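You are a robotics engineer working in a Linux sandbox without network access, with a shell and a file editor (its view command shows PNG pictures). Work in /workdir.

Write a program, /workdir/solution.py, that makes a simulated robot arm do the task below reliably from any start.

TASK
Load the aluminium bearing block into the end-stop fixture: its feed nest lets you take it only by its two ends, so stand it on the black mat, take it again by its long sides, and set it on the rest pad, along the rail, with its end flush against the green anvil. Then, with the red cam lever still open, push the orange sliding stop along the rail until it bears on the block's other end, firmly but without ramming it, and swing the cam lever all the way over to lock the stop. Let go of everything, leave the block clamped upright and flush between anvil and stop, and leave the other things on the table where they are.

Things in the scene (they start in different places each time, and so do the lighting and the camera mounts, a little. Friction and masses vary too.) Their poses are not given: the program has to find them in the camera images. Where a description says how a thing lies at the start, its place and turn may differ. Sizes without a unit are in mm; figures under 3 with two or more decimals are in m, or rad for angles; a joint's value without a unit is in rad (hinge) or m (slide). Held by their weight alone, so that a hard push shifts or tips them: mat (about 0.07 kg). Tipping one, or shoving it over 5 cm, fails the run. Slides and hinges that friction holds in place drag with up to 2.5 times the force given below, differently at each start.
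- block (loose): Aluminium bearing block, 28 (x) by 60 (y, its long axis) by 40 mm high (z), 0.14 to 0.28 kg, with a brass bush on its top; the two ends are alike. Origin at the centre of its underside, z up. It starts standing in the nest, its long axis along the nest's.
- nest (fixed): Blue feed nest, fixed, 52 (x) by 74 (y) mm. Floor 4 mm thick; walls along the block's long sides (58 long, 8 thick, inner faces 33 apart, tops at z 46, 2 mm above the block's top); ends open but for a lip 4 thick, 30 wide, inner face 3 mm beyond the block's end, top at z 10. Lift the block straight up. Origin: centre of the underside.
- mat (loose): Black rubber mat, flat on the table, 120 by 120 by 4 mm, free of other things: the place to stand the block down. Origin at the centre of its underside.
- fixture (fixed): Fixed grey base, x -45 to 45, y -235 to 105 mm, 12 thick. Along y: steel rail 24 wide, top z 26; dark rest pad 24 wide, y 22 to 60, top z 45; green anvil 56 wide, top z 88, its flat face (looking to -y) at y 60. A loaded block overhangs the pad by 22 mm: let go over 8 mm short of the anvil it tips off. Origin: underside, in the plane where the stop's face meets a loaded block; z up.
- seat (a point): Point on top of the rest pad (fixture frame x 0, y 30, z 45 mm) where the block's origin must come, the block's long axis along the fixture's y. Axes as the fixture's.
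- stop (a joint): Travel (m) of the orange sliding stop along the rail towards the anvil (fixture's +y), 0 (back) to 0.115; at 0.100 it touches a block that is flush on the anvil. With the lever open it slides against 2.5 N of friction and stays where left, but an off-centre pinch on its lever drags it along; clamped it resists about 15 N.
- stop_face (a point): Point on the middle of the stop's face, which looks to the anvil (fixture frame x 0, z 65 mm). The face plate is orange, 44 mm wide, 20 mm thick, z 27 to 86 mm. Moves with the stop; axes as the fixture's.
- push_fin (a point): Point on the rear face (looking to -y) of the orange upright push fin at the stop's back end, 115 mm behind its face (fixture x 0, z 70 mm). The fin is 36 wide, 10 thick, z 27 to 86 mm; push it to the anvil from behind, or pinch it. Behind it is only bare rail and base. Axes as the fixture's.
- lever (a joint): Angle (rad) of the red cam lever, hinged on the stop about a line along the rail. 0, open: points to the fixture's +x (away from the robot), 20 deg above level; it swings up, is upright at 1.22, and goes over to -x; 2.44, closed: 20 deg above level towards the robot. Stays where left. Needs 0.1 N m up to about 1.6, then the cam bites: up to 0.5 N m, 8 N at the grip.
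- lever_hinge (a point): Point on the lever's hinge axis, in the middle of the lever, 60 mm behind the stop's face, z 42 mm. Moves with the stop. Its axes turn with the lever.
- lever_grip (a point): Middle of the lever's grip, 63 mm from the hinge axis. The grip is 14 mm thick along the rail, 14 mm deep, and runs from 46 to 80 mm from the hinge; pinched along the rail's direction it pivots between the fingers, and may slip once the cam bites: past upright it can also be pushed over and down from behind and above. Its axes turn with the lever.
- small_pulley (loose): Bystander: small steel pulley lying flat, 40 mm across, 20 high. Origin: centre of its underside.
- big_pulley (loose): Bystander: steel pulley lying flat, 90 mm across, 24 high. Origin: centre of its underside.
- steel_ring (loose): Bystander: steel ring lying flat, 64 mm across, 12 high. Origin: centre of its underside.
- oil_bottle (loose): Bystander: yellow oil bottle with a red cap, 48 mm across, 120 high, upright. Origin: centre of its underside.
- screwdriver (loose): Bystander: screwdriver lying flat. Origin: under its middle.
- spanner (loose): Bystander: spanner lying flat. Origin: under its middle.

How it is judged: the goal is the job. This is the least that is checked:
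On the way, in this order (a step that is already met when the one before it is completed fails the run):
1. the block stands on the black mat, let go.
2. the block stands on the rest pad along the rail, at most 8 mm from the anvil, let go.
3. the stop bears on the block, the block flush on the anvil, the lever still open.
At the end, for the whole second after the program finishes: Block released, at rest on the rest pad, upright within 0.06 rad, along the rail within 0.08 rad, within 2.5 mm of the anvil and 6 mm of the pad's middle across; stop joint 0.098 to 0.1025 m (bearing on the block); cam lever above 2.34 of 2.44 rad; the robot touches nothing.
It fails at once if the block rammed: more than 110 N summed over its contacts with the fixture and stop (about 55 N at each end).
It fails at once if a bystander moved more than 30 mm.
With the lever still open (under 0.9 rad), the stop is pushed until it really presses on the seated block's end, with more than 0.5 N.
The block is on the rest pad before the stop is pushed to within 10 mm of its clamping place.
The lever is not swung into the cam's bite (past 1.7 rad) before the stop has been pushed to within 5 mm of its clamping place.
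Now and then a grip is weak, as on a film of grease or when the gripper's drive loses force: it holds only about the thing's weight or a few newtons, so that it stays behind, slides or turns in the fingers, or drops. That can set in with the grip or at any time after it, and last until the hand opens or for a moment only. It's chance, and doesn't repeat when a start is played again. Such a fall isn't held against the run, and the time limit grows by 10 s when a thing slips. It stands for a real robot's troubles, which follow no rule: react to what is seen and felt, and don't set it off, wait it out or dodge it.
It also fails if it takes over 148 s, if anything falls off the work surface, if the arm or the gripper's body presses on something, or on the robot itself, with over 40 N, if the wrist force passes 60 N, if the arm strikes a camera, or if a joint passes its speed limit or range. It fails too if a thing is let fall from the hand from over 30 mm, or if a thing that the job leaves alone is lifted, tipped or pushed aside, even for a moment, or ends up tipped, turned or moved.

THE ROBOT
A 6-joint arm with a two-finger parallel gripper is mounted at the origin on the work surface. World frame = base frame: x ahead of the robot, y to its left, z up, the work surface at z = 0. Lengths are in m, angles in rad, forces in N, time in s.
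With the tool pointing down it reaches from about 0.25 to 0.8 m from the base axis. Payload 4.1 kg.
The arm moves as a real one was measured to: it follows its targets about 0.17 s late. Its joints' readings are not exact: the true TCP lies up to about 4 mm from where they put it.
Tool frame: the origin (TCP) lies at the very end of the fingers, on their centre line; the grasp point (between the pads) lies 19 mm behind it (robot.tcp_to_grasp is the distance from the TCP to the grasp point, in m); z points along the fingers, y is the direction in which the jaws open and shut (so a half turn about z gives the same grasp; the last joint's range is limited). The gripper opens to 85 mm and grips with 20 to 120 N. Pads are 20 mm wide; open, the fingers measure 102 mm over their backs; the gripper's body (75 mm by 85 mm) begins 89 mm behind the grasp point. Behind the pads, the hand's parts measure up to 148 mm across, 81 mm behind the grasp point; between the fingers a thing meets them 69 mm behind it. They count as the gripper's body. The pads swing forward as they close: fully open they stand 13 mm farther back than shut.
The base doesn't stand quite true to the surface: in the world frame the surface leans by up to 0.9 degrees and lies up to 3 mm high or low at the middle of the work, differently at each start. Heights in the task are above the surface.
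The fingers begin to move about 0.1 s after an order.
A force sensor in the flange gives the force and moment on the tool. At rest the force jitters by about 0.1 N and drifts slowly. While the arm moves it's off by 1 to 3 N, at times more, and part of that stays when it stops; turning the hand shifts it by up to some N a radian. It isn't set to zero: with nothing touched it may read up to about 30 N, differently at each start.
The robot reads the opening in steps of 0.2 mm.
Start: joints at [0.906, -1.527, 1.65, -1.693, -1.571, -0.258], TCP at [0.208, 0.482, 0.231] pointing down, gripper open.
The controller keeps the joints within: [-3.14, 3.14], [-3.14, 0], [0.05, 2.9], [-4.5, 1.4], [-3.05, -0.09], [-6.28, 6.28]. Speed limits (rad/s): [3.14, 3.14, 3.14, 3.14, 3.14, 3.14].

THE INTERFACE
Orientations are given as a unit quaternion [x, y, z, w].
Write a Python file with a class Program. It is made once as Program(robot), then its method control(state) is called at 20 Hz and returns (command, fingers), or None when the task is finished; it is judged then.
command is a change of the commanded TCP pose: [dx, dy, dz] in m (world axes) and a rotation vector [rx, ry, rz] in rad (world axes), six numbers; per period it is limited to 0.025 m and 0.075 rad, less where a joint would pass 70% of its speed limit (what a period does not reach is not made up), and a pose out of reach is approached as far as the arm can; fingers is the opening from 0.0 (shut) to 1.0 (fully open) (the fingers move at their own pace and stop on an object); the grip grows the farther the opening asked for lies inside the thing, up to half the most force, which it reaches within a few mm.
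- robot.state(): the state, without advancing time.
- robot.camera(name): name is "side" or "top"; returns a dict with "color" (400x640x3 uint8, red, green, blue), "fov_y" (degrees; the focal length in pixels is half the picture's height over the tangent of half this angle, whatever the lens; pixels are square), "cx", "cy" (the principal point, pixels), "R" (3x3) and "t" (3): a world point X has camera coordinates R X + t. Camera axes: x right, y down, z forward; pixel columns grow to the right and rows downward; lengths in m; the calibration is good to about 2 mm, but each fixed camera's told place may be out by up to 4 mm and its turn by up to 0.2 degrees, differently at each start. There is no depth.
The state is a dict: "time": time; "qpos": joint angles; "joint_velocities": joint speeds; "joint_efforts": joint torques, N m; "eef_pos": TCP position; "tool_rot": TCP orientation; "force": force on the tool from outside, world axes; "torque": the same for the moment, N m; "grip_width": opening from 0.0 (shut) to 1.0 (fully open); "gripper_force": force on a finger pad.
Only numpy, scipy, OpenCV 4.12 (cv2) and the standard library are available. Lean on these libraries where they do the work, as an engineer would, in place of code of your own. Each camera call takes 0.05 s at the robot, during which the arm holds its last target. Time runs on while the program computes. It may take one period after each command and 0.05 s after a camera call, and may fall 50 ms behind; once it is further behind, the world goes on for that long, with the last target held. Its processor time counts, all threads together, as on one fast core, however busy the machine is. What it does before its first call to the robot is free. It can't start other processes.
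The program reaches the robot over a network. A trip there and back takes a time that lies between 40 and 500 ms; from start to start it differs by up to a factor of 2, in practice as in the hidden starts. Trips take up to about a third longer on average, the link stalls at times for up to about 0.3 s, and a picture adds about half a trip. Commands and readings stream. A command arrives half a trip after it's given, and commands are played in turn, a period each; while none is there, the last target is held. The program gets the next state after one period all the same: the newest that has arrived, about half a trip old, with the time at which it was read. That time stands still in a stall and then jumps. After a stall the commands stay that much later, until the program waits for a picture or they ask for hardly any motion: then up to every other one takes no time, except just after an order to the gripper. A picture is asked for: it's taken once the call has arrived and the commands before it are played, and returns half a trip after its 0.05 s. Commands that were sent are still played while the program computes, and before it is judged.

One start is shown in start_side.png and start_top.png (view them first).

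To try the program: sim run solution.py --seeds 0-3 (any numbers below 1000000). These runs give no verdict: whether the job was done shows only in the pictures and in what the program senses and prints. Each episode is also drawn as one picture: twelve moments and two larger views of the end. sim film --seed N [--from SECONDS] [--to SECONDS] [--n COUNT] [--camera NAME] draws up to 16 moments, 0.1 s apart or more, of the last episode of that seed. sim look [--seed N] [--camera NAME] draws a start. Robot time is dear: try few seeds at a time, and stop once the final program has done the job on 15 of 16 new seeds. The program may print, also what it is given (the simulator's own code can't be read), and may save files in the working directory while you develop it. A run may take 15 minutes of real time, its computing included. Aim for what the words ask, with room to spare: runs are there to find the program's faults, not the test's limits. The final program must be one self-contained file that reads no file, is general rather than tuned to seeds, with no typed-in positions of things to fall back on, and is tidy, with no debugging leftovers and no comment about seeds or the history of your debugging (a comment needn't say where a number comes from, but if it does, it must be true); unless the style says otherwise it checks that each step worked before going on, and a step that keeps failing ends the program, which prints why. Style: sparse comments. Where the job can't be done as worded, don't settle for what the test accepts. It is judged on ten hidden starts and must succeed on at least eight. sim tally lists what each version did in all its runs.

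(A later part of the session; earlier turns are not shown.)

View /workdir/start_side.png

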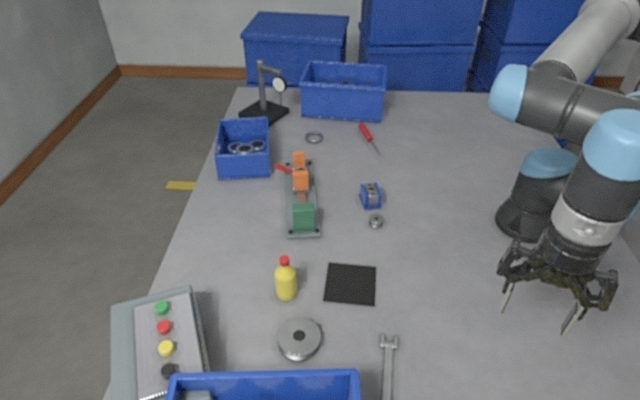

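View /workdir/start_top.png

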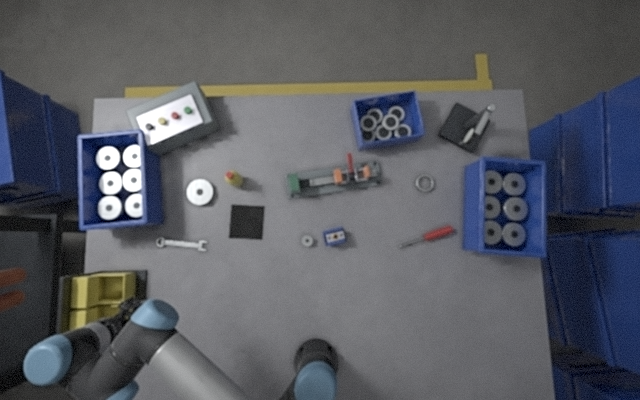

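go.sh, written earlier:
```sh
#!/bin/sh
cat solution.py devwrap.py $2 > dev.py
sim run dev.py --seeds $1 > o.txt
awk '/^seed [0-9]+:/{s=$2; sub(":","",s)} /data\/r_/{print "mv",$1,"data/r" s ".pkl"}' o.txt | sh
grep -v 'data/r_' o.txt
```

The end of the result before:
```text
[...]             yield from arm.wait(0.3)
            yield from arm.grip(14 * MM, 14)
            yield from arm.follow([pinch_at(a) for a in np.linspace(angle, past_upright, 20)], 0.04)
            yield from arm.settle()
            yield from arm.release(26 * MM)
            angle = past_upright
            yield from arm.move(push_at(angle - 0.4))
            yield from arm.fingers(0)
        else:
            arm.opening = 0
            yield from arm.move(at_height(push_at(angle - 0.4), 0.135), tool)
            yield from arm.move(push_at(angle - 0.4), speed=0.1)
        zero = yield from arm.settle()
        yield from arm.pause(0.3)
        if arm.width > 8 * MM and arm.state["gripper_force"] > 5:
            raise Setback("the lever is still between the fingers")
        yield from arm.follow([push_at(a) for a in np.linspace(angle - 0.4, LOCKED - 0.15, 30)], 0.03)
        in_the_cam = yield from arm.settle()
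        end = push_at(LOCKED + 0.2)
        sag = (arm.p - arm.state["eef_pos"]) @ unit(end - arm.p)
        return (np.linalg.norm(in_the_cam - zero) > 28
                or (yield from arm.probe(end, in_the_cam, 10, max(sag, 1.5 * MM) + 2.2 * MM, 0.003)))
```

```bash
cd /workdir; python3 - <<'E'
from ed import *
rep('''        x, y, yaw = fit([top], lambda p: boxes(*p), [*face.p[:2], heading(face.R[:, 0])], [MM, MM, 0.02], ("block",), 1, 2)
''','''        rough = [*face.p[:2], heading(face.R[:, 0])]
        x, y, yaw = fit([top], lambda p: boxes(*p), rough, [MM, MM, 0.02], ("block",), 1, 2)
''')
rep('''        return Pose(turn(UP * yaw), np.array([x, y, guess.p[2]]))

    def newc''','''        block = Pose(turn(UP * yaw), np.array([x, y, guess.p[2]]))
        rest, footing = at_rest(block, [b for b in around if b.corners[1, 2] < block.p[2] - 0.018])
        return block if footing > -3 and rest.p[2] > block.p[2] - 5 * MM else None

    def newc''')
rep('''            p = fit(views[:1], lambda p: around + placed(shape, *moved(p)), np.zeros(3), [MM, MM, 0.03], ("block",), 1, 2)
''','''            p = fit(views[:1], lambda p: around + placed(shape, *moved(p)), [0, 0, 0], [MM, MM, 0.03], ("block",), 1, 2)
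''')
rep('''            tilted = [resting(turn(axis * a) @ block.R) for axis in level for a in np.arange(-0.7, 0.75, 0.1) if abs(a) > 0.15]
            steady = [pose for pose in tilted if at_rest(pose, ground)[1] > 5] + [block] * (at_rest(block, ground)[1] > -3)
''','''            angles = np.r_[-0.7:-0.15:0.1, 0.2:0.75:0.1]
            tilted = [resting(turn(axis * a) @ block.R) for axis in level for a in angles]
            steady = [pose for pose in tilted if at_rest(pose, ground)[1] > 5]
            if at_rest(block, ground)[1] > -3:
                steady.append(block)
''')
rep('''        outline = [(10, gap + 4, 0), (10, gap + 20, 0), (10, gap + 20, 30), (18, gap + 35, 60), (38, 74, 100), (38, 0, 100)]
''','''        outline = [(10, gap + 4, 0), (10, gap + 20, 0), (10, gap + 20, 30), (18, gap + 35, 60),
                   (38, 74, 100), (38, 0, 100)]
''')
rep('''        leave, enter = (point(fixture, min(x, -85), y, 0) for x, y, _ in (within(fixture, start), within(fixture, goal)))
''','''        leave, enter = (point(fixture, min(x, -85), y, 0) for x, y, _ in within(fixture, np.array([start, goal])))
''')
rep('''            yield from self.clamp(block)
            print("done: the block is clamped")
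''','''            block = yield from self.clamp(block)
            x, y, _ = within(self.scene.fixture, block.p) - ON_PAD
            print(f"clamped: block seen {x:+.1f} mm across and {y:+.1f} mm along from its seat, "
                  f"stop at {self.scene.travel:.4f} m, lever at {self.scene.lever:.2f} rad")
''')
rep('''0.04):
                return
''','''0.04):
                return block
''')
save()
E
awk 'length>120{print FILENAME": "FNR": "length}' solution.py; wc -l solution.py; python3 -m pyflakes solution.py; sim run solution.py --seeds 100-107 | grep -v drawn
```

```text
1065 solution.py
seed 100: ran (69.98 s, 0.39 s of it while the program computed)
  peaks (forces smoothed over 0.04 s; joint_speed as a share of its limit): {'wrist_N': 50.77, 'joint_speed': 0.49}
  printed:
    clamped: block seen +0.9 mm across and +0.4 mm along from its seat, stop at 0.1010 m, lever at 2.43 rad
seed 101: ran (72.41 s, 0.55 s of it while the program computed)
  peaks (forces smoothed over 0.04 s; joint_speed as a share of its limit): {'wrist_N': 27.54, 'joint_speed': 0.42}
  printed:
    clamped: block seen +2.2 mm across and -0.2 mm along from its seat, stop at 0.1006 m, lever at 2.44 rad
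seed 102: ran (69.44 s, 0.51 s of it while the program computed)
  peaks (forces smoothed over 0.04 s; joint_speed as a share of its limit): {'wrist_N': 34.85, 'joint_speed': 0.58}
  printed:
    clamped: block seen +1.7 mm across and +0.3 mm along from its seat, stop at 0.1000 m, lever at 2.45 rad
seed 103: ran (86.06 s, 0.41 s of it while the program computed)
  peaks (forces smoothed over 0.04 s; joint_speed as a share of its limit): {'wrist_N': 36.45, 'joint_speed': 0.47}
  printed:
    setback at 26 s: the grip was lost
    clamped: block seen +2.4 mm across and -0.4 mm along from its seat, stop at 0.1005 m, lever at 2.43 rad
seed 104: ran (70.45 s, 0.5 s of it while the program computed)
  peaks (forces smoothed over 0.04 s; joint_speed as a share of its limit): {'wrist_N': 25.77, 'joint_speed': 0.49}
  printed:
    clamped: block seen +1.5 mm across and +1.1 mm along from its seat, stop at 0.1015 m, lever at 2.41 rad
seed 105: ran (68.56 s, 0.31 s of it while the program computed)
  peaks (forces smoothed over 0.04 s; joint_speed as a share of its limit): {'wrist_N': 27.59, 'joint_speed': 0.49}
  printed:
    clamped: block seen +0.6 mm across and +0.3 mm along from its seat, stop at 0.1004 m, lever at 2.42 rad
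seed 106: ran (79.99 s, 0.38 s of it while the program computed)
  peaks (forces smoothed over 0.04 s; joint_speed as a share of its limit): {'wrist_N': 25.71, 'joint_speed': 0.66}
  printed:
    setback at 9 s: the grip was lost
    clamped: block seen +1.9 mm across and +1.6 mm along from its seat, stop at 0.1011 m, lever at 2.46 rad
seed 107: ran (103.05 s, 1.11 s of it while the program computed)
  peaks (forces smoothed over 0.04 s; joint_speed as a share of its limit): {'wrist_N': 42.87, 'joint_speed': 0.49}
  printed:
    setback at 9 s: the grip was lost
    the block is not seen to hang straight: back to the mat
    stopped: the block has left its seat
8 run
```

```bash
cd /workdir && cat solution.py
```

```bash
cd /workdir && cat go.sh devwrap.py lg.py; ls -t pics | head -20; sim tally | tail -30
```

```text
"""Loads the bearing block into the end-stop fixture: nest -> mat -> rest pad, push the stop, lock the lever."""
import copy
import itertools
from collections import namedtuple

import cv2
import numpy as np
from scipy.optimize import least_squares
from scipy.spatial import KDTree
from scipy.spatial.transform import Rotation

cv2.setNumThreads(1)

MM = 1e-3
PERIOD = 0.05
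EYE = np.eye(3)
UP = EYE[2]


class Failure(Exception):
    """Ends the program."""


class Setback(Exception):
    """Ends a step, which is tried again after a fresh look."""


def turn(rotvec):
    return Rotation.from_rotvec(rotvec).as_matrix()


def unit(v):
    return v / np.linalg.norm(v)


def at_height(p, z):
    return np.array([p[0], p[1], z])


def heading(v):
    return np.arctan2(v[1], v[0])


# ---------------------------------------------------------------- shapes

Box = namedtuple("Box", "part corners")
Pose = namedtuple("Pose", "R p")
CORNERS = np.array([[x, y, z] for x in (0, 1) for y in (0, 1) for z in (0, 1)])
FACES = np.array([[0, 1, 3, 2], [4, 6, 7, 5], [0, 4, 5, 1], [2, 3, 7, 6], [0, 2, 6, 4], [1, 5, 7, 3]])


def box(part, x, y, z):
    """A box given by its three ranges in mm."""
    return Box(part, np.array([x, y, z])[np.arange(3), CORNERS] * MM)


def placed(boxes, R, p):
    return [Box(b.part, b.corners @ R.T + p) for b in boxes]


def on_table(x, y, yaw):
    return Pose(turn(UP * yaw), np.array([x, y, 0.0]))


def point(pose, x, y, z):
    """The world point at (x, y, z) mm in a frame."""
    return pose.p + pose.R @ (x, y, z) * MM


def within(pose, p):
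    """A world point's coordinates in a frame, in mm."""
    return (p - pose.p) @ pose.R / MM


# The block's frame is at its centre.
BLOCK_SIZE = np.array([28, 60, 40]) * MM
BLOCK = [box("block", (-14, 14), (-30, 30), (-20, 20)), box("bush", (-6, 6), (-6, 6), (20, 20.5)),
         box("hole", (-3, 3), (17, 23), (20, 20.1)), box("hole", (-3, 3), (-23, -17), (20, 20.1))]
TIPPED_BLOCK = [BLOCK[0], box("hole", (14, 14.1), (-4, 4), (-4, 4)), box("hole", (-14.1, -14), (-4, 4), (-4, 4))]
BLOCK_SKIN = np.mgrid[-1:1:5j, -1:1:11j, -1:1:7j].reshape(3, -1).T * BLOCK_SIZE / 2
MAT = [box("mat", (-60, 60), (-60, 60), (0, 4))]
NEST = [box("nest", (-26, 26), (-37, 37), (0, 4)),
        box("nest", (-24.5, -16.5), (-29, 29), (4, 46)), box("nest", (16.5, 24.5), (-29, 29), (4, 46)),
        box("nest", (-15, 15), (-37, -33), (4, 10)), box("nest", (-15, 15), (33, 37), (4, 10))]
FRAME = [box("base", (-45, 45), (-235, 105), (0, 12)), box("rail", (-12, 12), (-225, 22), (12, 26)),
         box("pad", (-12, 12), (22, 60), (12, 45)), box("anvil", (-28, 28), (60, 90), (12, 88))]
STOP = [box("stop", (-22, 22), (-20, 0), (27, 86)), box("carriage", (-22, 22), (-105, -20), (27, 36)),
        box("carriage", (-19, 19), (-76, -44), (36, 46)), box("stop", (-18, 18), (-115, -105), (27, 86))]
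LEVER = [box("lever", (20, 46), (-5, 5), (-5, 5)), box("lever", (46, 80), (-7, 7), (-7, 7))]
IN_NEST, ON_MAT, ON_PAD = (0, 0, 24), (0, 0, 24), (0, 30, 65)
CLAMPED, LOCKED = 0.100, 2.44


def lever_turn(angle):
    return turn(-EYE[1] * (np.radians(20) + angle))


def hinge_at(travel):
    return np.array([0, travel - CLAMPED - 0.060, 0.042])


def fixture_boxes(travel, lever):
    return FRAME + placed(STOP, EYE, EYE[1] * (travel - CLAMPED)) + placed(LEVER, lever_turn(lever), hinge_at(travel))


def half_height(R):
    return np.abs(R[2]) @ BLOCK_SIZE / 2


def upright(block):
    return block.R[2, 2] > 0.99


def levelled(R):
    """R, tilted until the face that is nearest to the bottom lies flat."""
    k = np.abs(R[2]).argmax()
    return Rotation.align_vectors([UP], [R[:, k] * np.sign(R[2, k])])[0].as_matrix() @ R


def clearance(points, boxes):
    """The least distance from any of the points to any of the boxes."""
    least = np.inf
    for b in boxes:
        edges = b.corners[[1, 2, 4]] - b.corners[0]
        sizes = np.linalg.norm(edges, axis=1)
        local = (points - b.corners.mean(0)) @ edges.T / sizes
        least = min(least, np.linalg.norm(np.maximum(np.abs(local) - sizes / 2, 0), axis=1).min())
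    return least


def at_rest(pose, boxes):
    """The block lowered, turned as it is, onto the table or the upright boxes, and how far (mm) it is from tipping."""
    skin = BLOCK_SKIN @ pose.R.T
    ground = np.zeros(len(skin))
    for b in boxes:
        edges = (b.corners[[2, 4]] - b.corners[0])[:, :2]
        sizes = np.linalg.norm(edges, axis=1)
        local = (skin + pose.p - b.corners.mean(0))[:, :2] @ edges.T / sizes
        over = np.all(np.abs(local) < sizes / 2 - 2 * MM, axis=1)
        ground[over] = np.maximum(ground[over], b.corners[1, 2])
    needed = ground - skin[:, 2]
    footing = cv2.convexHull(np.float32(skin[needed > needed.max() - 3 * MM, :2] / MM))
    return Pose(pose.R, at_height(pose.p, needed.max())), cv2.pointPolygonTest(footing, (0, 0), True)


# ---------------------------------------------------------------- vision

CELL = 2 * MM
PARK_X = 0.27  # the hand is drawn back to here for pictures
WORK_AREA = Pose(EYE, np.array([0.525, 0, 0])), (325, 550)
GREY_AND_HUE = np.array([[0.58, 0.58, 0.58], [0.71, 0, -0.71], [-0.41, 0.82, -0.41]], np.float32).T


class View:
    """One camera picture, white-balanced on the table."""
    BLUR = np.array([0.55, 1.0], np.float32)

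    def __init__(self, shot):
        self.R, self.t = np.asarray(shot["R"]), np.asarray(shot["t"])
        self.rgb = shot["color"].astype(np.float32)
        self.f = self.rgb.shape[0] / 2 / np.tan(np.radians(shot["fov_y"]) / 2)
        self.c = np.array([shot["cx"], shot["cy"]])
        self.rgb /= np.median(self.plan(WORK_AREA[0], (220, 350), 15 * MM), axis=(0, 1))

    @property
    def eye(self):
        return -self.R.T @ self.t

    def shifted(self, offset):
        view = copy.copy(self)
        view.t = self.t + self.R @ offset
        return view

    def project(self, X):
        P = X @ self.R.T + self.t
        return P[..., :2] / P[..., 2:] * self.f + self.c

    def sample(self, X):
        uv = self.project(X).astype(np.float32)
        return cv2.remap(self.rgb, uv, None, cv2.INTER_LINEAR, borderMode=cv2.BORDER_REPLICATE)

    def plan(self, pose, half, cell=CELL):
        """The picture laid on a frame's xy plane, half (mm) to each side: rows along x, columns along y."""
        x, y = np.meshgrid(*(np.arange(-h * MM, h * MM + cell / 2, cell) for h in half), indexing="ij")
        return self.sample(np.dstack([x, y]) @ pose.R[:, :2].T + pose.p)

    def work_area(self, z):
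        return cv2.GaussianBlur(self.plan(Pose(EYE, WORK_AREA[0].p + UP * z), WORK_AREA[1]), (0, 0), 1)

    def pixels_near(self, boxes, margin):
        mask = np.zeros(self.rgb.shape[:2], np.uint8)
        for b in boxes:
            cv2.fillConvexPoly(mask, cv2.convexHull(np.rint(self.project(b.corners)).astype(np.int32)), 1)
        return np.argwhere(cv2.dilate(mask, np.ones((2 * margin + 1,) * 2, np.uint8)))[:, ::-1]

    def layers(self, boxes):
        """The boxes from front to back, each with the faces that look to the camera."""
        corners, eye = np.array([b.corners for b in boxes]), self.eye
        edges = corners[:, [1, 2, 4]] - corners[:, :1]
        axes = edges / np.linalg.norm(edges, axis=2, keepdims=True)
        mid = corners.mean(1)

        def hides(i, j):
            between = np.vstack([axes[i], axes[j]]).T
            a, b, e = corners[i] @ between, corners[j] @ between, eye @ between
            gaps = np.concatenate([a.min(0) - b.max(0), b.min(0) - a.max(0)])
            in_front = np.concatenate([e > b.max(0), e < b.min(0)])
            apart = gaps > -1e-6
            return in_front[apart].all() if apart.any() else in_front[gaps.argmax()]

        todo, order = list(range(len(boxes))), []
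        hidden = np.array([[i != j and hides(i, j) for j in todo] for i in todo])
        while todo:
            i = min(todo, key=lambda i: hidden[todo, i].sum())
            todo.remove(i)
            centres = corners[i][FACES].mean(1)
            order.append((i, FACES[np.sum((centres - mid[i]) * (eye - centres), axis=1) > 0]))
        return order

    def coverage(self, boxes, layers, uv):
        """Share of each pixel that each face covers (last: the background), blurred as grey is and as hue is."""
        free, rows = np.ones((2, 1, len(uv)), np.float32), []
        for i, faces in layers:
            quad = self.project(boxes[i].corners)[faces].astype(np.float32)
            edge = quad[:, [1, 2, 3, 0]] - quad
            n = np.stack([edge[..., 1], -edge[..., 0]], -1) / (np.linalg.norm(edge, axis=2, keepdims=True) + 1e-9)
            depth = n @ uv.T - np.sum(n * quad, axis=2, keepdims=True)
            inside = np.tanh(depth / (2 * self.BLUR[:, None, None, None]))
            strips = np.maximum(inside[:, :, :2] + inside[:, :, 2:], 0)
            share = strips[:, :, 0] * strips[:, :, 1] / 4
            rows.append(share * free)
            free = free * np.maximum(1 - share.sum(1, keepdims=True), 0)
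        return np.concatenate(rows + [free], axis=1).astype(float)


class Match:
    """Compares boxes with a view around a region, giving each face the flat colour that suits it best."""

    def __init__(self, view, boxes, region, grey_weight):
        self.view, self.layers = view, view.layers(boxes)
        px = view.pixels_near(region, 3)
        self.uv = px.astype(np.float32)
        self.seen = view.rgb[px[:, 1], px[:, 0]] @ GREY_AND_HUE * (grey_weight, 1, 1)
        parts = np.array([boxes[i].part for i, faces in self.layers for _ in faces] + ["table"])
        same = parts[:, None] == parts
        self.alike = 1.01 * np.eye(len(same)) - same / same.sum(0)
        self.weight = np.ones(len(px))

    def miss(self, boxes):
        grey, hue = self.view.coverage(boxes, self.layers, self.uv)
        drawn = []
        for cover, seen, pull in ((grey, self.seen[:, :1], 0.5), (hue, self.seen[:, 1:], 3)):
            weighted = cover * self.weight ** 2
            drawn.append(cover.T @ np.linalg.solve(weighted @ cover.T + pull * self.alike, weighted @ seen))
        return np.hstack(drawn) - self.seen

    def discount_outliers(self, boxes):
        for _ in range(3):
            error = np.sum(self.miss(boxes) ** 2, axis=1)
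            self.weight = 1 / np.sqrt(1 + error / (8 * np.median(error)))


def fit(views, model, start, step, focus, grey_weight, rounds=3):
    """The parameters for which the boxes model(p) match the views best; step gives each one's scale."""
    p, step = np.array(start, float), np.asarray(step)
    for n in range(rounds):
        current = model(p)
        matches = [Match(view, current, [b for b in current if b.part in focus], grey_weight) for view in views]
        for match in matches if n else ():
            match.discount_outliers(current)

        def residual(d):
            boxes = model(p + (d - 10) * step)
            return np.concatenate([(m.miss(boxes) * m.weight[:, None]).ravel() for m in matches] + [0.005 * (d - 10)])

        d = least_squares(residual, np.full(len(p), 10.0), diff_step=0.01, max_nfev=4, xtol=2e-3, ftol=2e-3).x
        p = p + (d - 10) * step
    return p


def work_point(cell):
    return WORK_AREA[0].p[:2] + np.array(cell) * CELL - np.array(WORK_AREA[1]) * MM


def blobs(mask, least, most):
    """(centre, (short, long) in mm, heading of the long side, fill) of the blobs with an area (mm2) in range."""
    found = []
    count, labels, stats, _ = cv2.connectedComponentsWithStats(mask.astype(np.uint8))
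    for i in range(1, count):
        left, top, width, height, area = stats[i] * (1, 1, 1, 1, (CELL / MM) ** 2)
        whole = min(left, top) > 0 and left + width < mask.shape[1] and top + height < mask.shape[0]
        if whole and least < area < most:
            centre, (a, b), angle = cv2.minAreaRect(np.argwhere(labels == i).astype(np.float32))
            size = (np.sort([a, b]) + 1) * CELL / MM
            found.append((work_point(centre), size, np.radians(angle + (90 if b > a else 0)), area / size.prod()))
    return found


def least_bad(options, name):
    if not options:
        raise Failure(f"the {name} is not to be seen")
    return min(options)[1]


def spot_fixture(top):
    """Rough x, y, yaw and travel, from the green anvil in line with the stop's two orange plates."""
    r, g, b = cv2.split(top.work_area(0.086))
    options = []
    for level in (0.8, 1, 1.3):
        greens = blobs((g - (r + b) / 2 > 0.05 * level * (g + 0.3)) & (g > r + 0.04), 700, 6000)
        oranges = blobs((r - b > 0.13 * level * (r + 0.3)) & (g - b > 0.04 * r) & (r - g > 0.11 * r), 200, 3500)
        for (anvil, *_), (fin, *_) in itertools.product(greens, oranges):
            length, along = np.linalg.norm(anvil - fin), unit(anvil - fin)
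            miss = min(np.linalg.norm(fin + 0.1 * along - plate) for plate, *_ in oranges)
            if 0.16 < length < 0.32 and miss < 0.02:
                options.append((miss, [*(anvil - 0.075 * along), heading(along) - np.pi / 2, 0.285 - length]))
    return least_bad(options, "fixture")


def spot_nest(top):
    r, g, b = cv2.split(top.work_area(0.04))
    options = []
    for level in (0.05, 0.07, 0.1):
        blue = (b - (r + g) / 2 > level * (b + 0.3)).astype(np.uint8)
        blue = cv2.morphologyEx(blue, cv2.MORPH_CLOSE, cv2.getStructuringElement(cv2.MORPH_ELLIPSE, (23, 23)))
        options += [(np.abs(size - (57, 76)).sum(), [*c]) for c, size, *_ in blobs(blue, 1500, 8000)]
    centre = at_height(least_bad(options, "nest"), 0.044)
    _, face = spot_top_face(top, centre, yawed(EYE, np.arange(0, np.pi, 0.1)), 18)
    return [*face.p[:2], heading(face.R[:, 0])]


def spot_mat(top):
    grey = top.work_area(0.004).mean(2)
    options = []
    for level in (0.4, 0.5, 0.6, 0.7):
        dark = cv2.morphologyEx((grey < level).astype(np.uint8), cv2.MORPH_OPEN, np.ones((9, 9), np.uint8))
        options += [(np.abs(size - 120).sum() + 100 * (1 - fill), [*c, angle])
                    for c, size, angle, fill in blobs(dark, 11000, 18000) if np.hypot(*c) < 0.8]
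    return least_bad(options, "mat")


def spot_bottles(top, fixture):
    r, g, b = cv2.split(top.work_area(0.06))
    warm = blobs((g - b > 0.11 * (g + 0.3)) & (r > g), 700, 6000)
    return [c for c, *_ in warm if np.any(np.abs(within(fixture, at_height(c, 0))[:2] + (0, 100)) > (45, 160))]


# The block's top, a cell to the mm, as grey and warmth: the brass bush between two dark holes.
FROM_BUSH = np.hypot(*np.mgrid[-10:11, -26:27])
FROM_HOLE = np.hypot(np.arange(-10, 11)[:, None], np.abs(np.arange(-26, 27)) - 20)
TOP_FACE = cv2.GaussianBlur(
    np.float32(np.dstack([-1.0 * (FROM_BUSH < 7) - 0.9 * (FROM_HOLE < 3.5), 0.5 * (FROM_BUSH < 9)])), (0, 0), 2.5)


def shows_bush(view, face):
    """Tells the block's top from its long side, whose one plain hole also resembles the pattern."""
    grey, warmth = cv2.split(view.plan(face, (10, 26), MM) @ GREY_AND_HUE[:, :2])
    brass = warmth[FROM_BUSH < 9].mean() - np.median(warmth[FROM_BUSH > 13])
< truncated lines 359-780 >
...rdinates exceed the scene's by offset along one direction."""
        if abs(offset @ direction) < 14 * MM:
            self.bias = self.bias + direction * ((offset - self.bias) @ direction)

    # -------- the block

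    def load_block(self):
        scene = self.scene
        block = in_nest = Pose(scene.nest.R, point(scene.nest, *IN_NEST))
        seat = Pose(scene.fixture.R, point(scene.fixture, *ON_PAD))
        stood_on_mat = False
        for _ in range(8):
            if stood_on_mat and upright(block) and not scene.in_doubt and self.grip_axis(block, [0, 1]) == 0:
                goal = seat
                left = yield from self.attempt(self.to_pad(block, goal))
            else:
                goal, axis, back = self.plan_for_mat(block)
                left = yield from self.attempt(self.to_mat(block, goal, axis, back))
            yield from self.look()
            scene.read_travel()
            block = scene.find_block([goal, block, in_nest], [block.p] + self.arm.track)
            if left and upright(block) and np.linalg.norm(block.p - goal.p) < 15 * MM:
                self.calibrate(left.R[:, 1], left.p - block.p)
            stood_on_mat = stood_on_mat or (self.on_mat(block) and upright(block))
            if stood_on_mat and self.seated(block):
                return block
        raise Failure("the block could not be set on the rest pad")

    def on_mat(self, block):
        return np.abs(within(self.scene.mat, block.p)[:2]).max() < 30

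    def seated(self, block, across=3.5, gap=3.0, askew=0.06):
        x, y, z = within(self.scene.fixture, block.p) - ON_PAD
        return (abs(x) < across and abs(y) < gap and abs(z) < 5 and upright(block)
                and abs(block.R[:, 1] @ self.scene.fixture.R[:, 0]) < askew)

    def hand_room(self, block, axis, back):
        """How far the open hand, set to take the block, stays from the nest and the fixture."""
        R, gap = tool_frame(block.R[:, axis], back), BLOCK_SIZE[axis] / MM / 2
        outline = [(10, gap + 4, 0), (10, gap + 20, 0), (10, gap + 20, 30), (18, gap + 35, 60),
                   (38, 74, 100), (38, 0, 100)]
        points = [point(Pose(R, block.p), i * x, j * y, -z) for x, y, z in outline for i in (-1, 0, 1) for j in (-1, 1)]
        return clearance(np.array(points), [b for b in self.scene.fixed_boxes() if b.part not in ("mat", "base")])

    def bystander_near(self, block, axis):
        """Whether something may lie where the fingers come down beside a block that is on the bare table."""
        if block.p[2] - half_height(block.R) > 2 * MM:
            return False
        frame = Pose(tool_frame(block.R[:, axis]), at_height(block.p, 0.015))
        reach = BLOCK_SIZE[axis] / MM / 2 + 14
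        return any(self.scene.cluttered(Pose(frame.R, point(frame, 0, y, 0)), (16, 12)) for y in (-reach, reach))

    def grip_axis(self, block, axes):
        """The first of the block's axes that is about level and leaves the fingers room, or else the roomiest."""
        level = [k for k in axes if abs(block.R[2, k]) < 0.25] or [min(axes, key=lambda k: abs(block.R[2, k]))]
        return max(level, key=lambda k: (min(self.hand_room(block, k, UP), 5 * MM), not self.bystander_near(block, k)))

    def plan_for_mat(self, block):
        """Goal on the mat, axis to grip across and side to come from. A tipped block is rolled a quarter turn."""
        R = levelled(block.R)
        axis, back = self.grip_axis(block, [1, 0, 2]), UP
        if R[2, 2] > 0.9:
            R = self.scene.fixture.R
        else:
            pivot = 0 if abs(R[2, 1]) > 0.9 else 1
            rising = R[:, 2] if R[2, 2] > -0.9 else R[:, 0]
            lean = unit(UP + rising)
            bush_side_known = abs(rising[1]) > 0.55 or R[2, 2] < -0.9
            room = self.hand_room(block, pivot, lean) > 5 * MM and wrist_is_free(block.p, lean)
            if bush_side_known and room and self.on_mat(block):
                axis, back, R = pivot, lean, turn(np.cross(rising, UP) * np.pi / 2) @ R
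            R = turn(-UP * heading(R[:, pivot])) @ R  # shows the side camera the top or the underside
            next_lean = R @ block.R.T @ back if back[2] < 0.9 else R[:, 2]
            if next_lean[1] * self.scene.mat.p[1] > 0:
                R = turn(UP * np.pi) @ R
        return Pose(R, point(self.scene.mat, 0, 0, 4) + UP * half_height(R)), axis, back

    def take(self, block, axis, back=UP):
        """Grips the block across one of its axes; returns its pose in the tool's frame."""
        arm, size = self.arm, BLOCK_SIZE[axis]
        R = arm.handier(tool_frame(block.R[:, axis], back))
        centre = block.p + self.bias
        depth = 2 * MM if upright(block) else 0 if back[2] > 0.9 else -4 * MM
        tcp = centre - back * (depth + pad_setback(size))
        arm.opening = min(size + 28 * MM, FULL_OPEN)
        yield from arm.move(at_height(tcp, TRAVEL_HEIGHT), tool_frame(R[:, 1]))
        if back[2] < 0.9:
            yield from arm.move(arm.p, R)
        if self.scene.in_doubt or self.bystander_near(block, axis):
            tcp = yield from self.feel_down(tcp, block, tight=self.hand_room(block, axis, back) < MM)
        yield from arm.move(tcp, speed=0.2)
        zero = yield from arm.settle()
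        yield from arm.grip(size, FIRM_GRIP)
        sideways = (arm.state["force"] - zero) @ R[:, 1]
        if abs(sideways) > 8:
            yield from arm.move(arm.p + R[:, 1] * np.clip(sideways / 10, -4, 4) * MM)
        return Pose(R.T @ block.R, R.T @ (centre - tcp))

    def feel_down(self, tcp, block, tight):
        """Lowers the open fingers around the block by touch; returns how far they get."""
        arm = self.arm
        above = tcp + UP * (half_height(block.R) + 4 * MM)
        if tight:
            above[2] = max(above[2], *(b.corners[:, 2].max() + 4 * MM for b in self.scene.boxes_around(block.p)))
        yield from arm.move(above, speed=0.2)
        if not (yield from arm.probe(tcp, (yield from arm.settle()), 6, (2.4 if tcp[0] > 0.52 else 1.5) * MM, 0.006)):
            return tcp
        if arm.state["eef_pos"][2] > tcp[2] + 10 * MM:
            yield from arm.move(at_height(arm.p, TRAVEL_HEIGHT))
            raise Setback("something is in the fingers' way")
        return arm.state["eef_pos"] + UP * 2 * MM

    def route(self, start, goal):
        """Points at which to turn on a low way around the fixture and the bottle, or None if there is none."""
        fixture = self.scene.fixture
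        face = (self.scene.travel - CLAMPED) / MM

        def clear(path):
            for p in resampled(path, 5 * MM):
                x, y, _ = within(fixture, p)
                if x > -75 and -275 < y < 130 and not (face + 35 < y < 38 and x < 15):
                    return False
                if any(np.linalg.norm(p[:2] - bottle) < 0.075 for bottle in self.scene.bottles):
                    return False
            return True

        leave, enter = (point(fixture, min(x, -85), y, 0) for x, y, _ in within(fixture, np.array([start, goal])))
        for turns in [], [enter], [leave], [leave, enter]:
            if clear([at_height(start, 0), *turns, at_height(goal, 0)]):
                return turns

    def carry(self, held, goal):
        """Lifts the held block straight up and brings it over the goal; returns the TCP's place for the goal."""
        arm = self.arm
        R = goal.R @ held.R.T
        if upright(goal) and R[2, 2] < -0.85:
            R = min(R, turn(UP * np.pi) @ R, key=arm.turning_cost)
        tcp = goal.p + self.bias - R @ held.p
        turns = self.route(arm.p - self.bias, goal.p)
        underside = CARRY_HEIGHT if turns is not None else 0.135
        height = max(tcp[2] - goal.p[2] + half_height(goal.R) + underside, arm.p[2] + 0.012)
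        yield from arm.move(at_height(arm.p, height), speed=0.12, acceleration=1)
        if min(-arm.R[2, 2], -R[2, 2]) < 0.85:
            yield from arm.move(arm.p + UP * 0.01, tool_frame(arm.R[:, 1]))
        for p in [p + self.bias for p in turns or []] + [tcp]:
            yield from arm.move(at_height(p, arm.p[2]), tool_frame(R[:, 1]), speed=0.25, acceleration=1)
        yield from arm.move(arm.p, R)
        return tcp

    def descend(self, z):
        """Lowers the block in a light grip, in case it hangs lower than it was taken."""
        arm = self.arm
        arm.opening = opening_for(arm.holding, LIGHT_GRIP)
        yield from arm.wait(0.1)
        yield from arm.move(at_height(arm.p, min(arm.p[2], z)), speed=0.08, acceleration=0.5)

    def set_down(self, z, zero):
        """Lowers the block until it meets what lies at about the TCP height z."""
        yield from self.descend(z + 8 * MM)
        yield from self.arm.probe(at_height(self.arm.p, z - 8 * MM), zero, 5, 4 * MM, 0.008)

    def to_mat(self, block, goal, axis, back):
        return (yield from self.put_on_mat((yield from self.take(block, axis, back)), goal))

    def put_on_mat(self, held, goal):
        """Returns the tool's pose as it let go."""
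        arm = self.arm
        tcp = yield from self.carry(held, goal)
        yield from self.set_down(tcp[2], (yield from arm.settle()))
        left = Pose(arm.R, arm.p)
        yield from arm.release(arm.holding + 25 * MM)
        return left

    def to_pad(self, block, goal):
        arm, (across, along, _) = self.arm, goal.R.T
        held = yield from self.take(block, 0)
        entry = goal.p - along * 10 * MM
        tcp = yield from self.carry(held, Pose(goal.R, entry))
        yield from arm.move(arm.p + along * 6 * MM, speed=0.03)
        zero = yield from arm.settle()
        seen = self.scene.held_block(View(self.robot.camera("side")), entry + arm.p - tcp)
        if seen is not None:
            self.calibrate(across, arm.p - seen)
            yield from arm.move(arm.p + across * ((goal.p - seen) @ across))
        elif not self.took_back:
            print("the block is not seen to hang straight: back to the mat")
            self.took_back = True
            yield from arm.move(arm.p - along * 10 * MM, speed=0.05)
            yield from self.put_on_mat(held, Pose(goal.R, point(self.scene.mat, *ON_MAT)))
            return None
        yield from self.descend(tcp[2] + 10 * MM)
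        if (yield from arm.settle())[2] - zero[2] > 5:
            yield from arm.move(arm.p + UP * 6 * MM)
        arm.opening = opening_for(arm.holding, FIRM_GRIP)
        zero = yield from arm.settle()
        if (yield from arm.probe(arm.p + along * 14 * MM, zero, 3.5, 3 * MM, 0.007)):
            flex = (zero - (yield from arm.settle())) @ along * 0.03 * MM
            yield from arm.move(arm.p + along * ((arm.state["eef_pos"] - arm.p) @ along - flex))
            yield from arm.wait(0.3)
        yield from self.set_down(tcp[2], zero)
        left = Pose(arm.R, arm.p)
        yield from arm.release(50 * MM)
        return left

    # -------- the stop and the lever

    def clamp(self, block):
        scene = self.scene
        scene.read_lever()
        hinge = yield from self.push_stop()
        scene.travel = CLAMPED
        for _ in range(4):
            felt_end = yield from self.attempt(self.swing_lever(hinge))
            yield from self.look()
            block = scene.find_block([block], [block.p])
            scene.read_lever()
            scene.read_travel()
            if not self.seated(block, across=5.5, askew=0.08):
                raise Failure("the block has left its seat")
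            if scene.travel < CLAMPED - 2.5 * MM:
                raise Failure("the stop has backed off the block")
            if scene.lever > LOCKED - (0.11 if felt_end else 0.04):
                return block
        raise Failure("the lever could not be locked")

    def push_stop(self):
        """Pushes the fin with the shut fingers until the stop bears on the block; returns the lever's hinge."""
        arm, fixture = self.arm, self.scene.fixture
        along = fixture.R[:, 1]
        home = point(fixture, 0, -115, 68) + self.bias - along * FINGER_THICKNESS
        start = home - along * (CLAMPED - self.scene.travel + 14 * MM)
        arm.opening = 0
        yield from arm.move(at_height(start, TRAVEL_HEIGHT), arm.handier(tool_frame(along)))
        yield from arm.move(start, speed=0.2)
        zero = yield from arm.settle()
        yield from arm.move(home - along * 11 * MM, speed=0.06)
        if not (yield from arm.probe(home + along * 12 * MM, zero, 14, 3.5 * MM, 0.006)):
            raise Failure("the stop did not come to bear on the block")
        force = (zero - (yield from arm.settle())) @ along
        excess = (arm.state["eef_pos"] - home) @ along - force * 0.055 * MM  # less the fingers' flex
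        if excess < -10 * MM:
            raise Failure("the stop is stuck short of the block")
        yield from arm.move(arm.p - along * 12 * MM)
        return fixture.p + self.bias + fixture.R @ hinge_at(CLAMPED) + along * excess

    def swing_lever(self, hinge):
        """Pinches the lever up past upright, pushes it down with the shut fingers, and tells if its end was felt."""
        arm, R = self.arm, self.scene.fixture.R
        across, along, _ = R.T
        hinge = hinge + along * 0.3 * MM  # so that any drag on the stop is towards the block
        angle, past_upright = self.scene.lever, 1.35

        def pinch_at(a):
            return hinge + R @ lever_turn(a) @ (0.064, 0, 0) - UP * 0.012

        def push_at(a):
            return hinge + R @ lever_turn(a) @ (0.065, 0, -0.007) + across * FINGER_WIDTH / 2

        yield from arm.move(at_height(arm.p, max(arm.p[2], 0.135)))
        tool = arm.handier(tool_frame(along))
        if angle < 1.1:
            arm.opening = 32 * MM
            yield from arm.move(at_height(pinch_at(angle), 0.135), tool)
            yield from arm.move(pinch_at(angle), speed=0.2)
            yield from arm.wait(0.3)
            yield from arm.grip(14 * MM, 14)
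            yield from arm.follow([pinch_at(a) for a in np.linspace(angle, past_upright, 20)], 0.04)
            yield from arm.settle()
            yield from arm.release(26 * MM)
            angle = past_upright
            yield from arm.move(push_at(angle - 0.4))
            yield from arm.fingers(0)
        else:
            arm.opening = 0
            yield from arm.move(at_height(push_at(angle - 0.4), 0.135), tool)
            yield from arm.move(push_at(angle - 0.4), speed=0.1)
        zero = yield from arm.settle()
        yield from arm.pause(0.3)
        if arm.width > 8 * MM and arm.state["gripper_force"] > 5:
            raise Setback("the lever is still between the fingers")
        yield from arm.follow([push_at(a) for a in np.linspace(angle - 0.4, LOCKED - 0.15, 30)], 0.03)
        in_the_cam = yield from arm.settle()
        end = push_at(LOCKED + 0.2)
        sag = (arm.p - arm.state["eef_pos"]) @ unit(end - arm.p)
        return (np.linalg.norm(in_the_cam - zero) > 28
                or (yield from arm.probe(end, in_the_cam, 10, max(sag, 1.5 * MM) + 2.2 * MM, 0.003)))
```

```text
#!/bin/sh
cat solution.py devwrap.py $2 > dev.py
sim run dev.py --seeds $1 > o.txt
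awk '/^seed [0-9]+:/{s=$2; sub(":","",s)} /data\/r_/{print "mv",$1,"data/r" s ".pkl"}' o.txt | sh
grep -v 'data/r_' o.txt

import pickle as _pk, time as _tm, inspect as _in
np.set_printoptions(precision=1, suppress=True, linewidth=200)
_P=Program
class _Rob:
    def __init__(s,r): s.r=r; s.shots=[]
    def camera(s,n):
        c=s.r.camera(n); s.shots.append((n,s.r.state()['time'],c)); return c
def _trace(cls,name,fmt=lambda s,r:''):
    f=getattr(cls,name)
    def say(s,r):
        a=_CUR.arm
        print('%5.1f %s'%(a.state['time'],name),fmt(s,r))
    if _in.isgeneratorfunction(f):
        def g(s,*a,**k):
            r=yield from f(s,*a,**k); say(s,r); return r
    else:
        def g(s,*a,**k):
            r=f(s,*a,**k); say(s,r); return r
    setattr(cls,name,g)
def _blk(s,r): return 'None' if r is None else '%s fix %s yaw %.3f up %s'%(r.p*1e3,within(s.fixture,r.p),np.arcsin(r.R[:,1]@s.fixture.R[:,0]),r.R[2])
_trace(Scene,'find_block',_blk)
_trace(Scene,'held_block',lambda s,r:None if r is None else within(s.fixture,r))
_trace(Scene,'read_lever',lambda s,r:'%.1f %.3f'%(s.travel*1e3,s.lever))
_trace(Scene,'read_travel',lambda s,r:'%.1f'%(s.travel*1e3))
_trace(Scene,'stray_block',lambda s,r:'STRAY')
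_trace(Arm,'probe',lambda s,r:(r,s.state['eef_pos']*1e3))
_trace(Arm,'grip',lambda s,r:'%.1f %.1f'%(s.width*1e3,s.state['gripper_force']))
_trace(_P,'calibrate',lambda s,r:s.bias*1e3)
_trace(_P,'push_stop',lambda s,r:within(s.scene.fixture,r-s.bias))
_pics=_P.pictures
def _pictures(s):
    r=_pics(s); s.dump(); return r
_P.pictures=_pictures
class Program(_P):
    def dump(s):
        if not hasattr(s,'fn'): s.fn='/workdir/data/r_%d.pkl'%_tm.time_ns(); print(s.fn)
        if DUMP_OFTEN or s.over: _pk.dump(dict(log=s.log,shots=s.robot.shots,tracks=_TR),open(s.fn,'wb'))
    over=False
    def __init__(s,r):
        global _CUR; _CUR=s
        super().__init__(_Rob(r)); s.log=[]
    def control(s,st):
        out=None
        try:
            out=super().control(st); s.log.append((st,s.arm.p.copy(),s.arm.opening/FULL_OPEN)); return out
        finally:
            if out is None:
                s.over=True; s.dump()
DUMP_OFTEN=False
_TR=[]
_fb=Scene.find_block
def _find(s,likely,track):
    _TR.append(([tuple(l) for l in likely],list(track))); _CUR.dump(); return _fb(s,likely,track)
Scene.find_block=_find
import pickle,sys,numpy as np
np.set_printoptions(precision=1,suppress=True,linewidth=200,floatmode='fixed')
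d=pickle.load(open(sys.argv[1],'rb')); a,b,k=map(float,sys.argv[2:5])
f0=None
for i,(st,p,f) in enumerate(d['log']):
    if a<=st['time']<=b and i%int(k)==0:
        if f0 is None: f0=st['force'];t0=st['torque']
        print('%.2f'%st['time'],p*1e3,(st['eef_pos']-p)*1e3,st['force']-f0,(st['torque']-t0)*10,'cmd %.1f w %.1f F %.1f'%(f*85,st['grip_width']*85,st['gripper_force']))
film_68_107.png
film_68_106.png
film_68_105.png
film_68_104.png
film_68_103.png
film_68_102.png
film_68_101.png
film_68_100.png
film_60_28.png
film_60_26.png
film_60_24.png
film_60_22.png
part_4_22.png
o.png
film_56_27.png
film_56_26.png
film_56_25.png
film_56_24.png
film_56_23.png
film_56_22.png
version 1, cap.py: 2 runs, on seeds 0-1; peak wrist force 0 N, highest fall 0 mm, largest shift of a thing to be left alone 0 mm
version 2, cap.py: 12 runs, on seeds 2-13; peak wrist force 0 N, highest fall 0 mm, largest shift of a thing to be left alone 0 mm
version 3, exp.py: 2 runs, on seeds 2-3; peak wrist force 46 N, highest fall 0 mm, largest shift of a thing to be left alone 0 mm
version 4, dev.py: 4 runs, on seeds 0-3; peak wrist force 47 N, highest fall 20 mm, largest shift of a thing to be left alone 0 mm
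version 5, dev.py: 4 runs, on seeds 0-3; peak wrist force 29 N, highest fall 0 mm, largest shift of a thing to be left alone 0 mm
version 6, dev.py: 8 runs, on seeds 4-11; peak wrist force 39 N, highest fall 0 mm, largest shift of a thing to be left alone 0 mm
version 7, dev.py: 8 runs, on seeds 12-19; peak wrist force 61 N, highest fall 52 mm, largest shift of a thing to be left alone 38 mm
version 8, dev.py: 8 runs, on seeds 20-27; peak wrist force 64 N, highest fall 48 mm, largest shift of a thing to be left alone 8 mm
version 9, dev.py: 8 runs, on seeds 20-27; peak wrist force 63 N, highest fall 46 mm, largest shift of a thing to be left alone 5 mm
version 10, dev.py: 4 runs, on seeds 22,24,26,28; peak wrist force 38 N, highest fall 46 mm, largest shift of a thing to be left alone 0 mm
version 11, solution.py as it stands: 8 runs, on seeds 100-107; peak wrist force 51 N, highest fall 0 mm, largest shift of a thing to be left alone 0 mm
```

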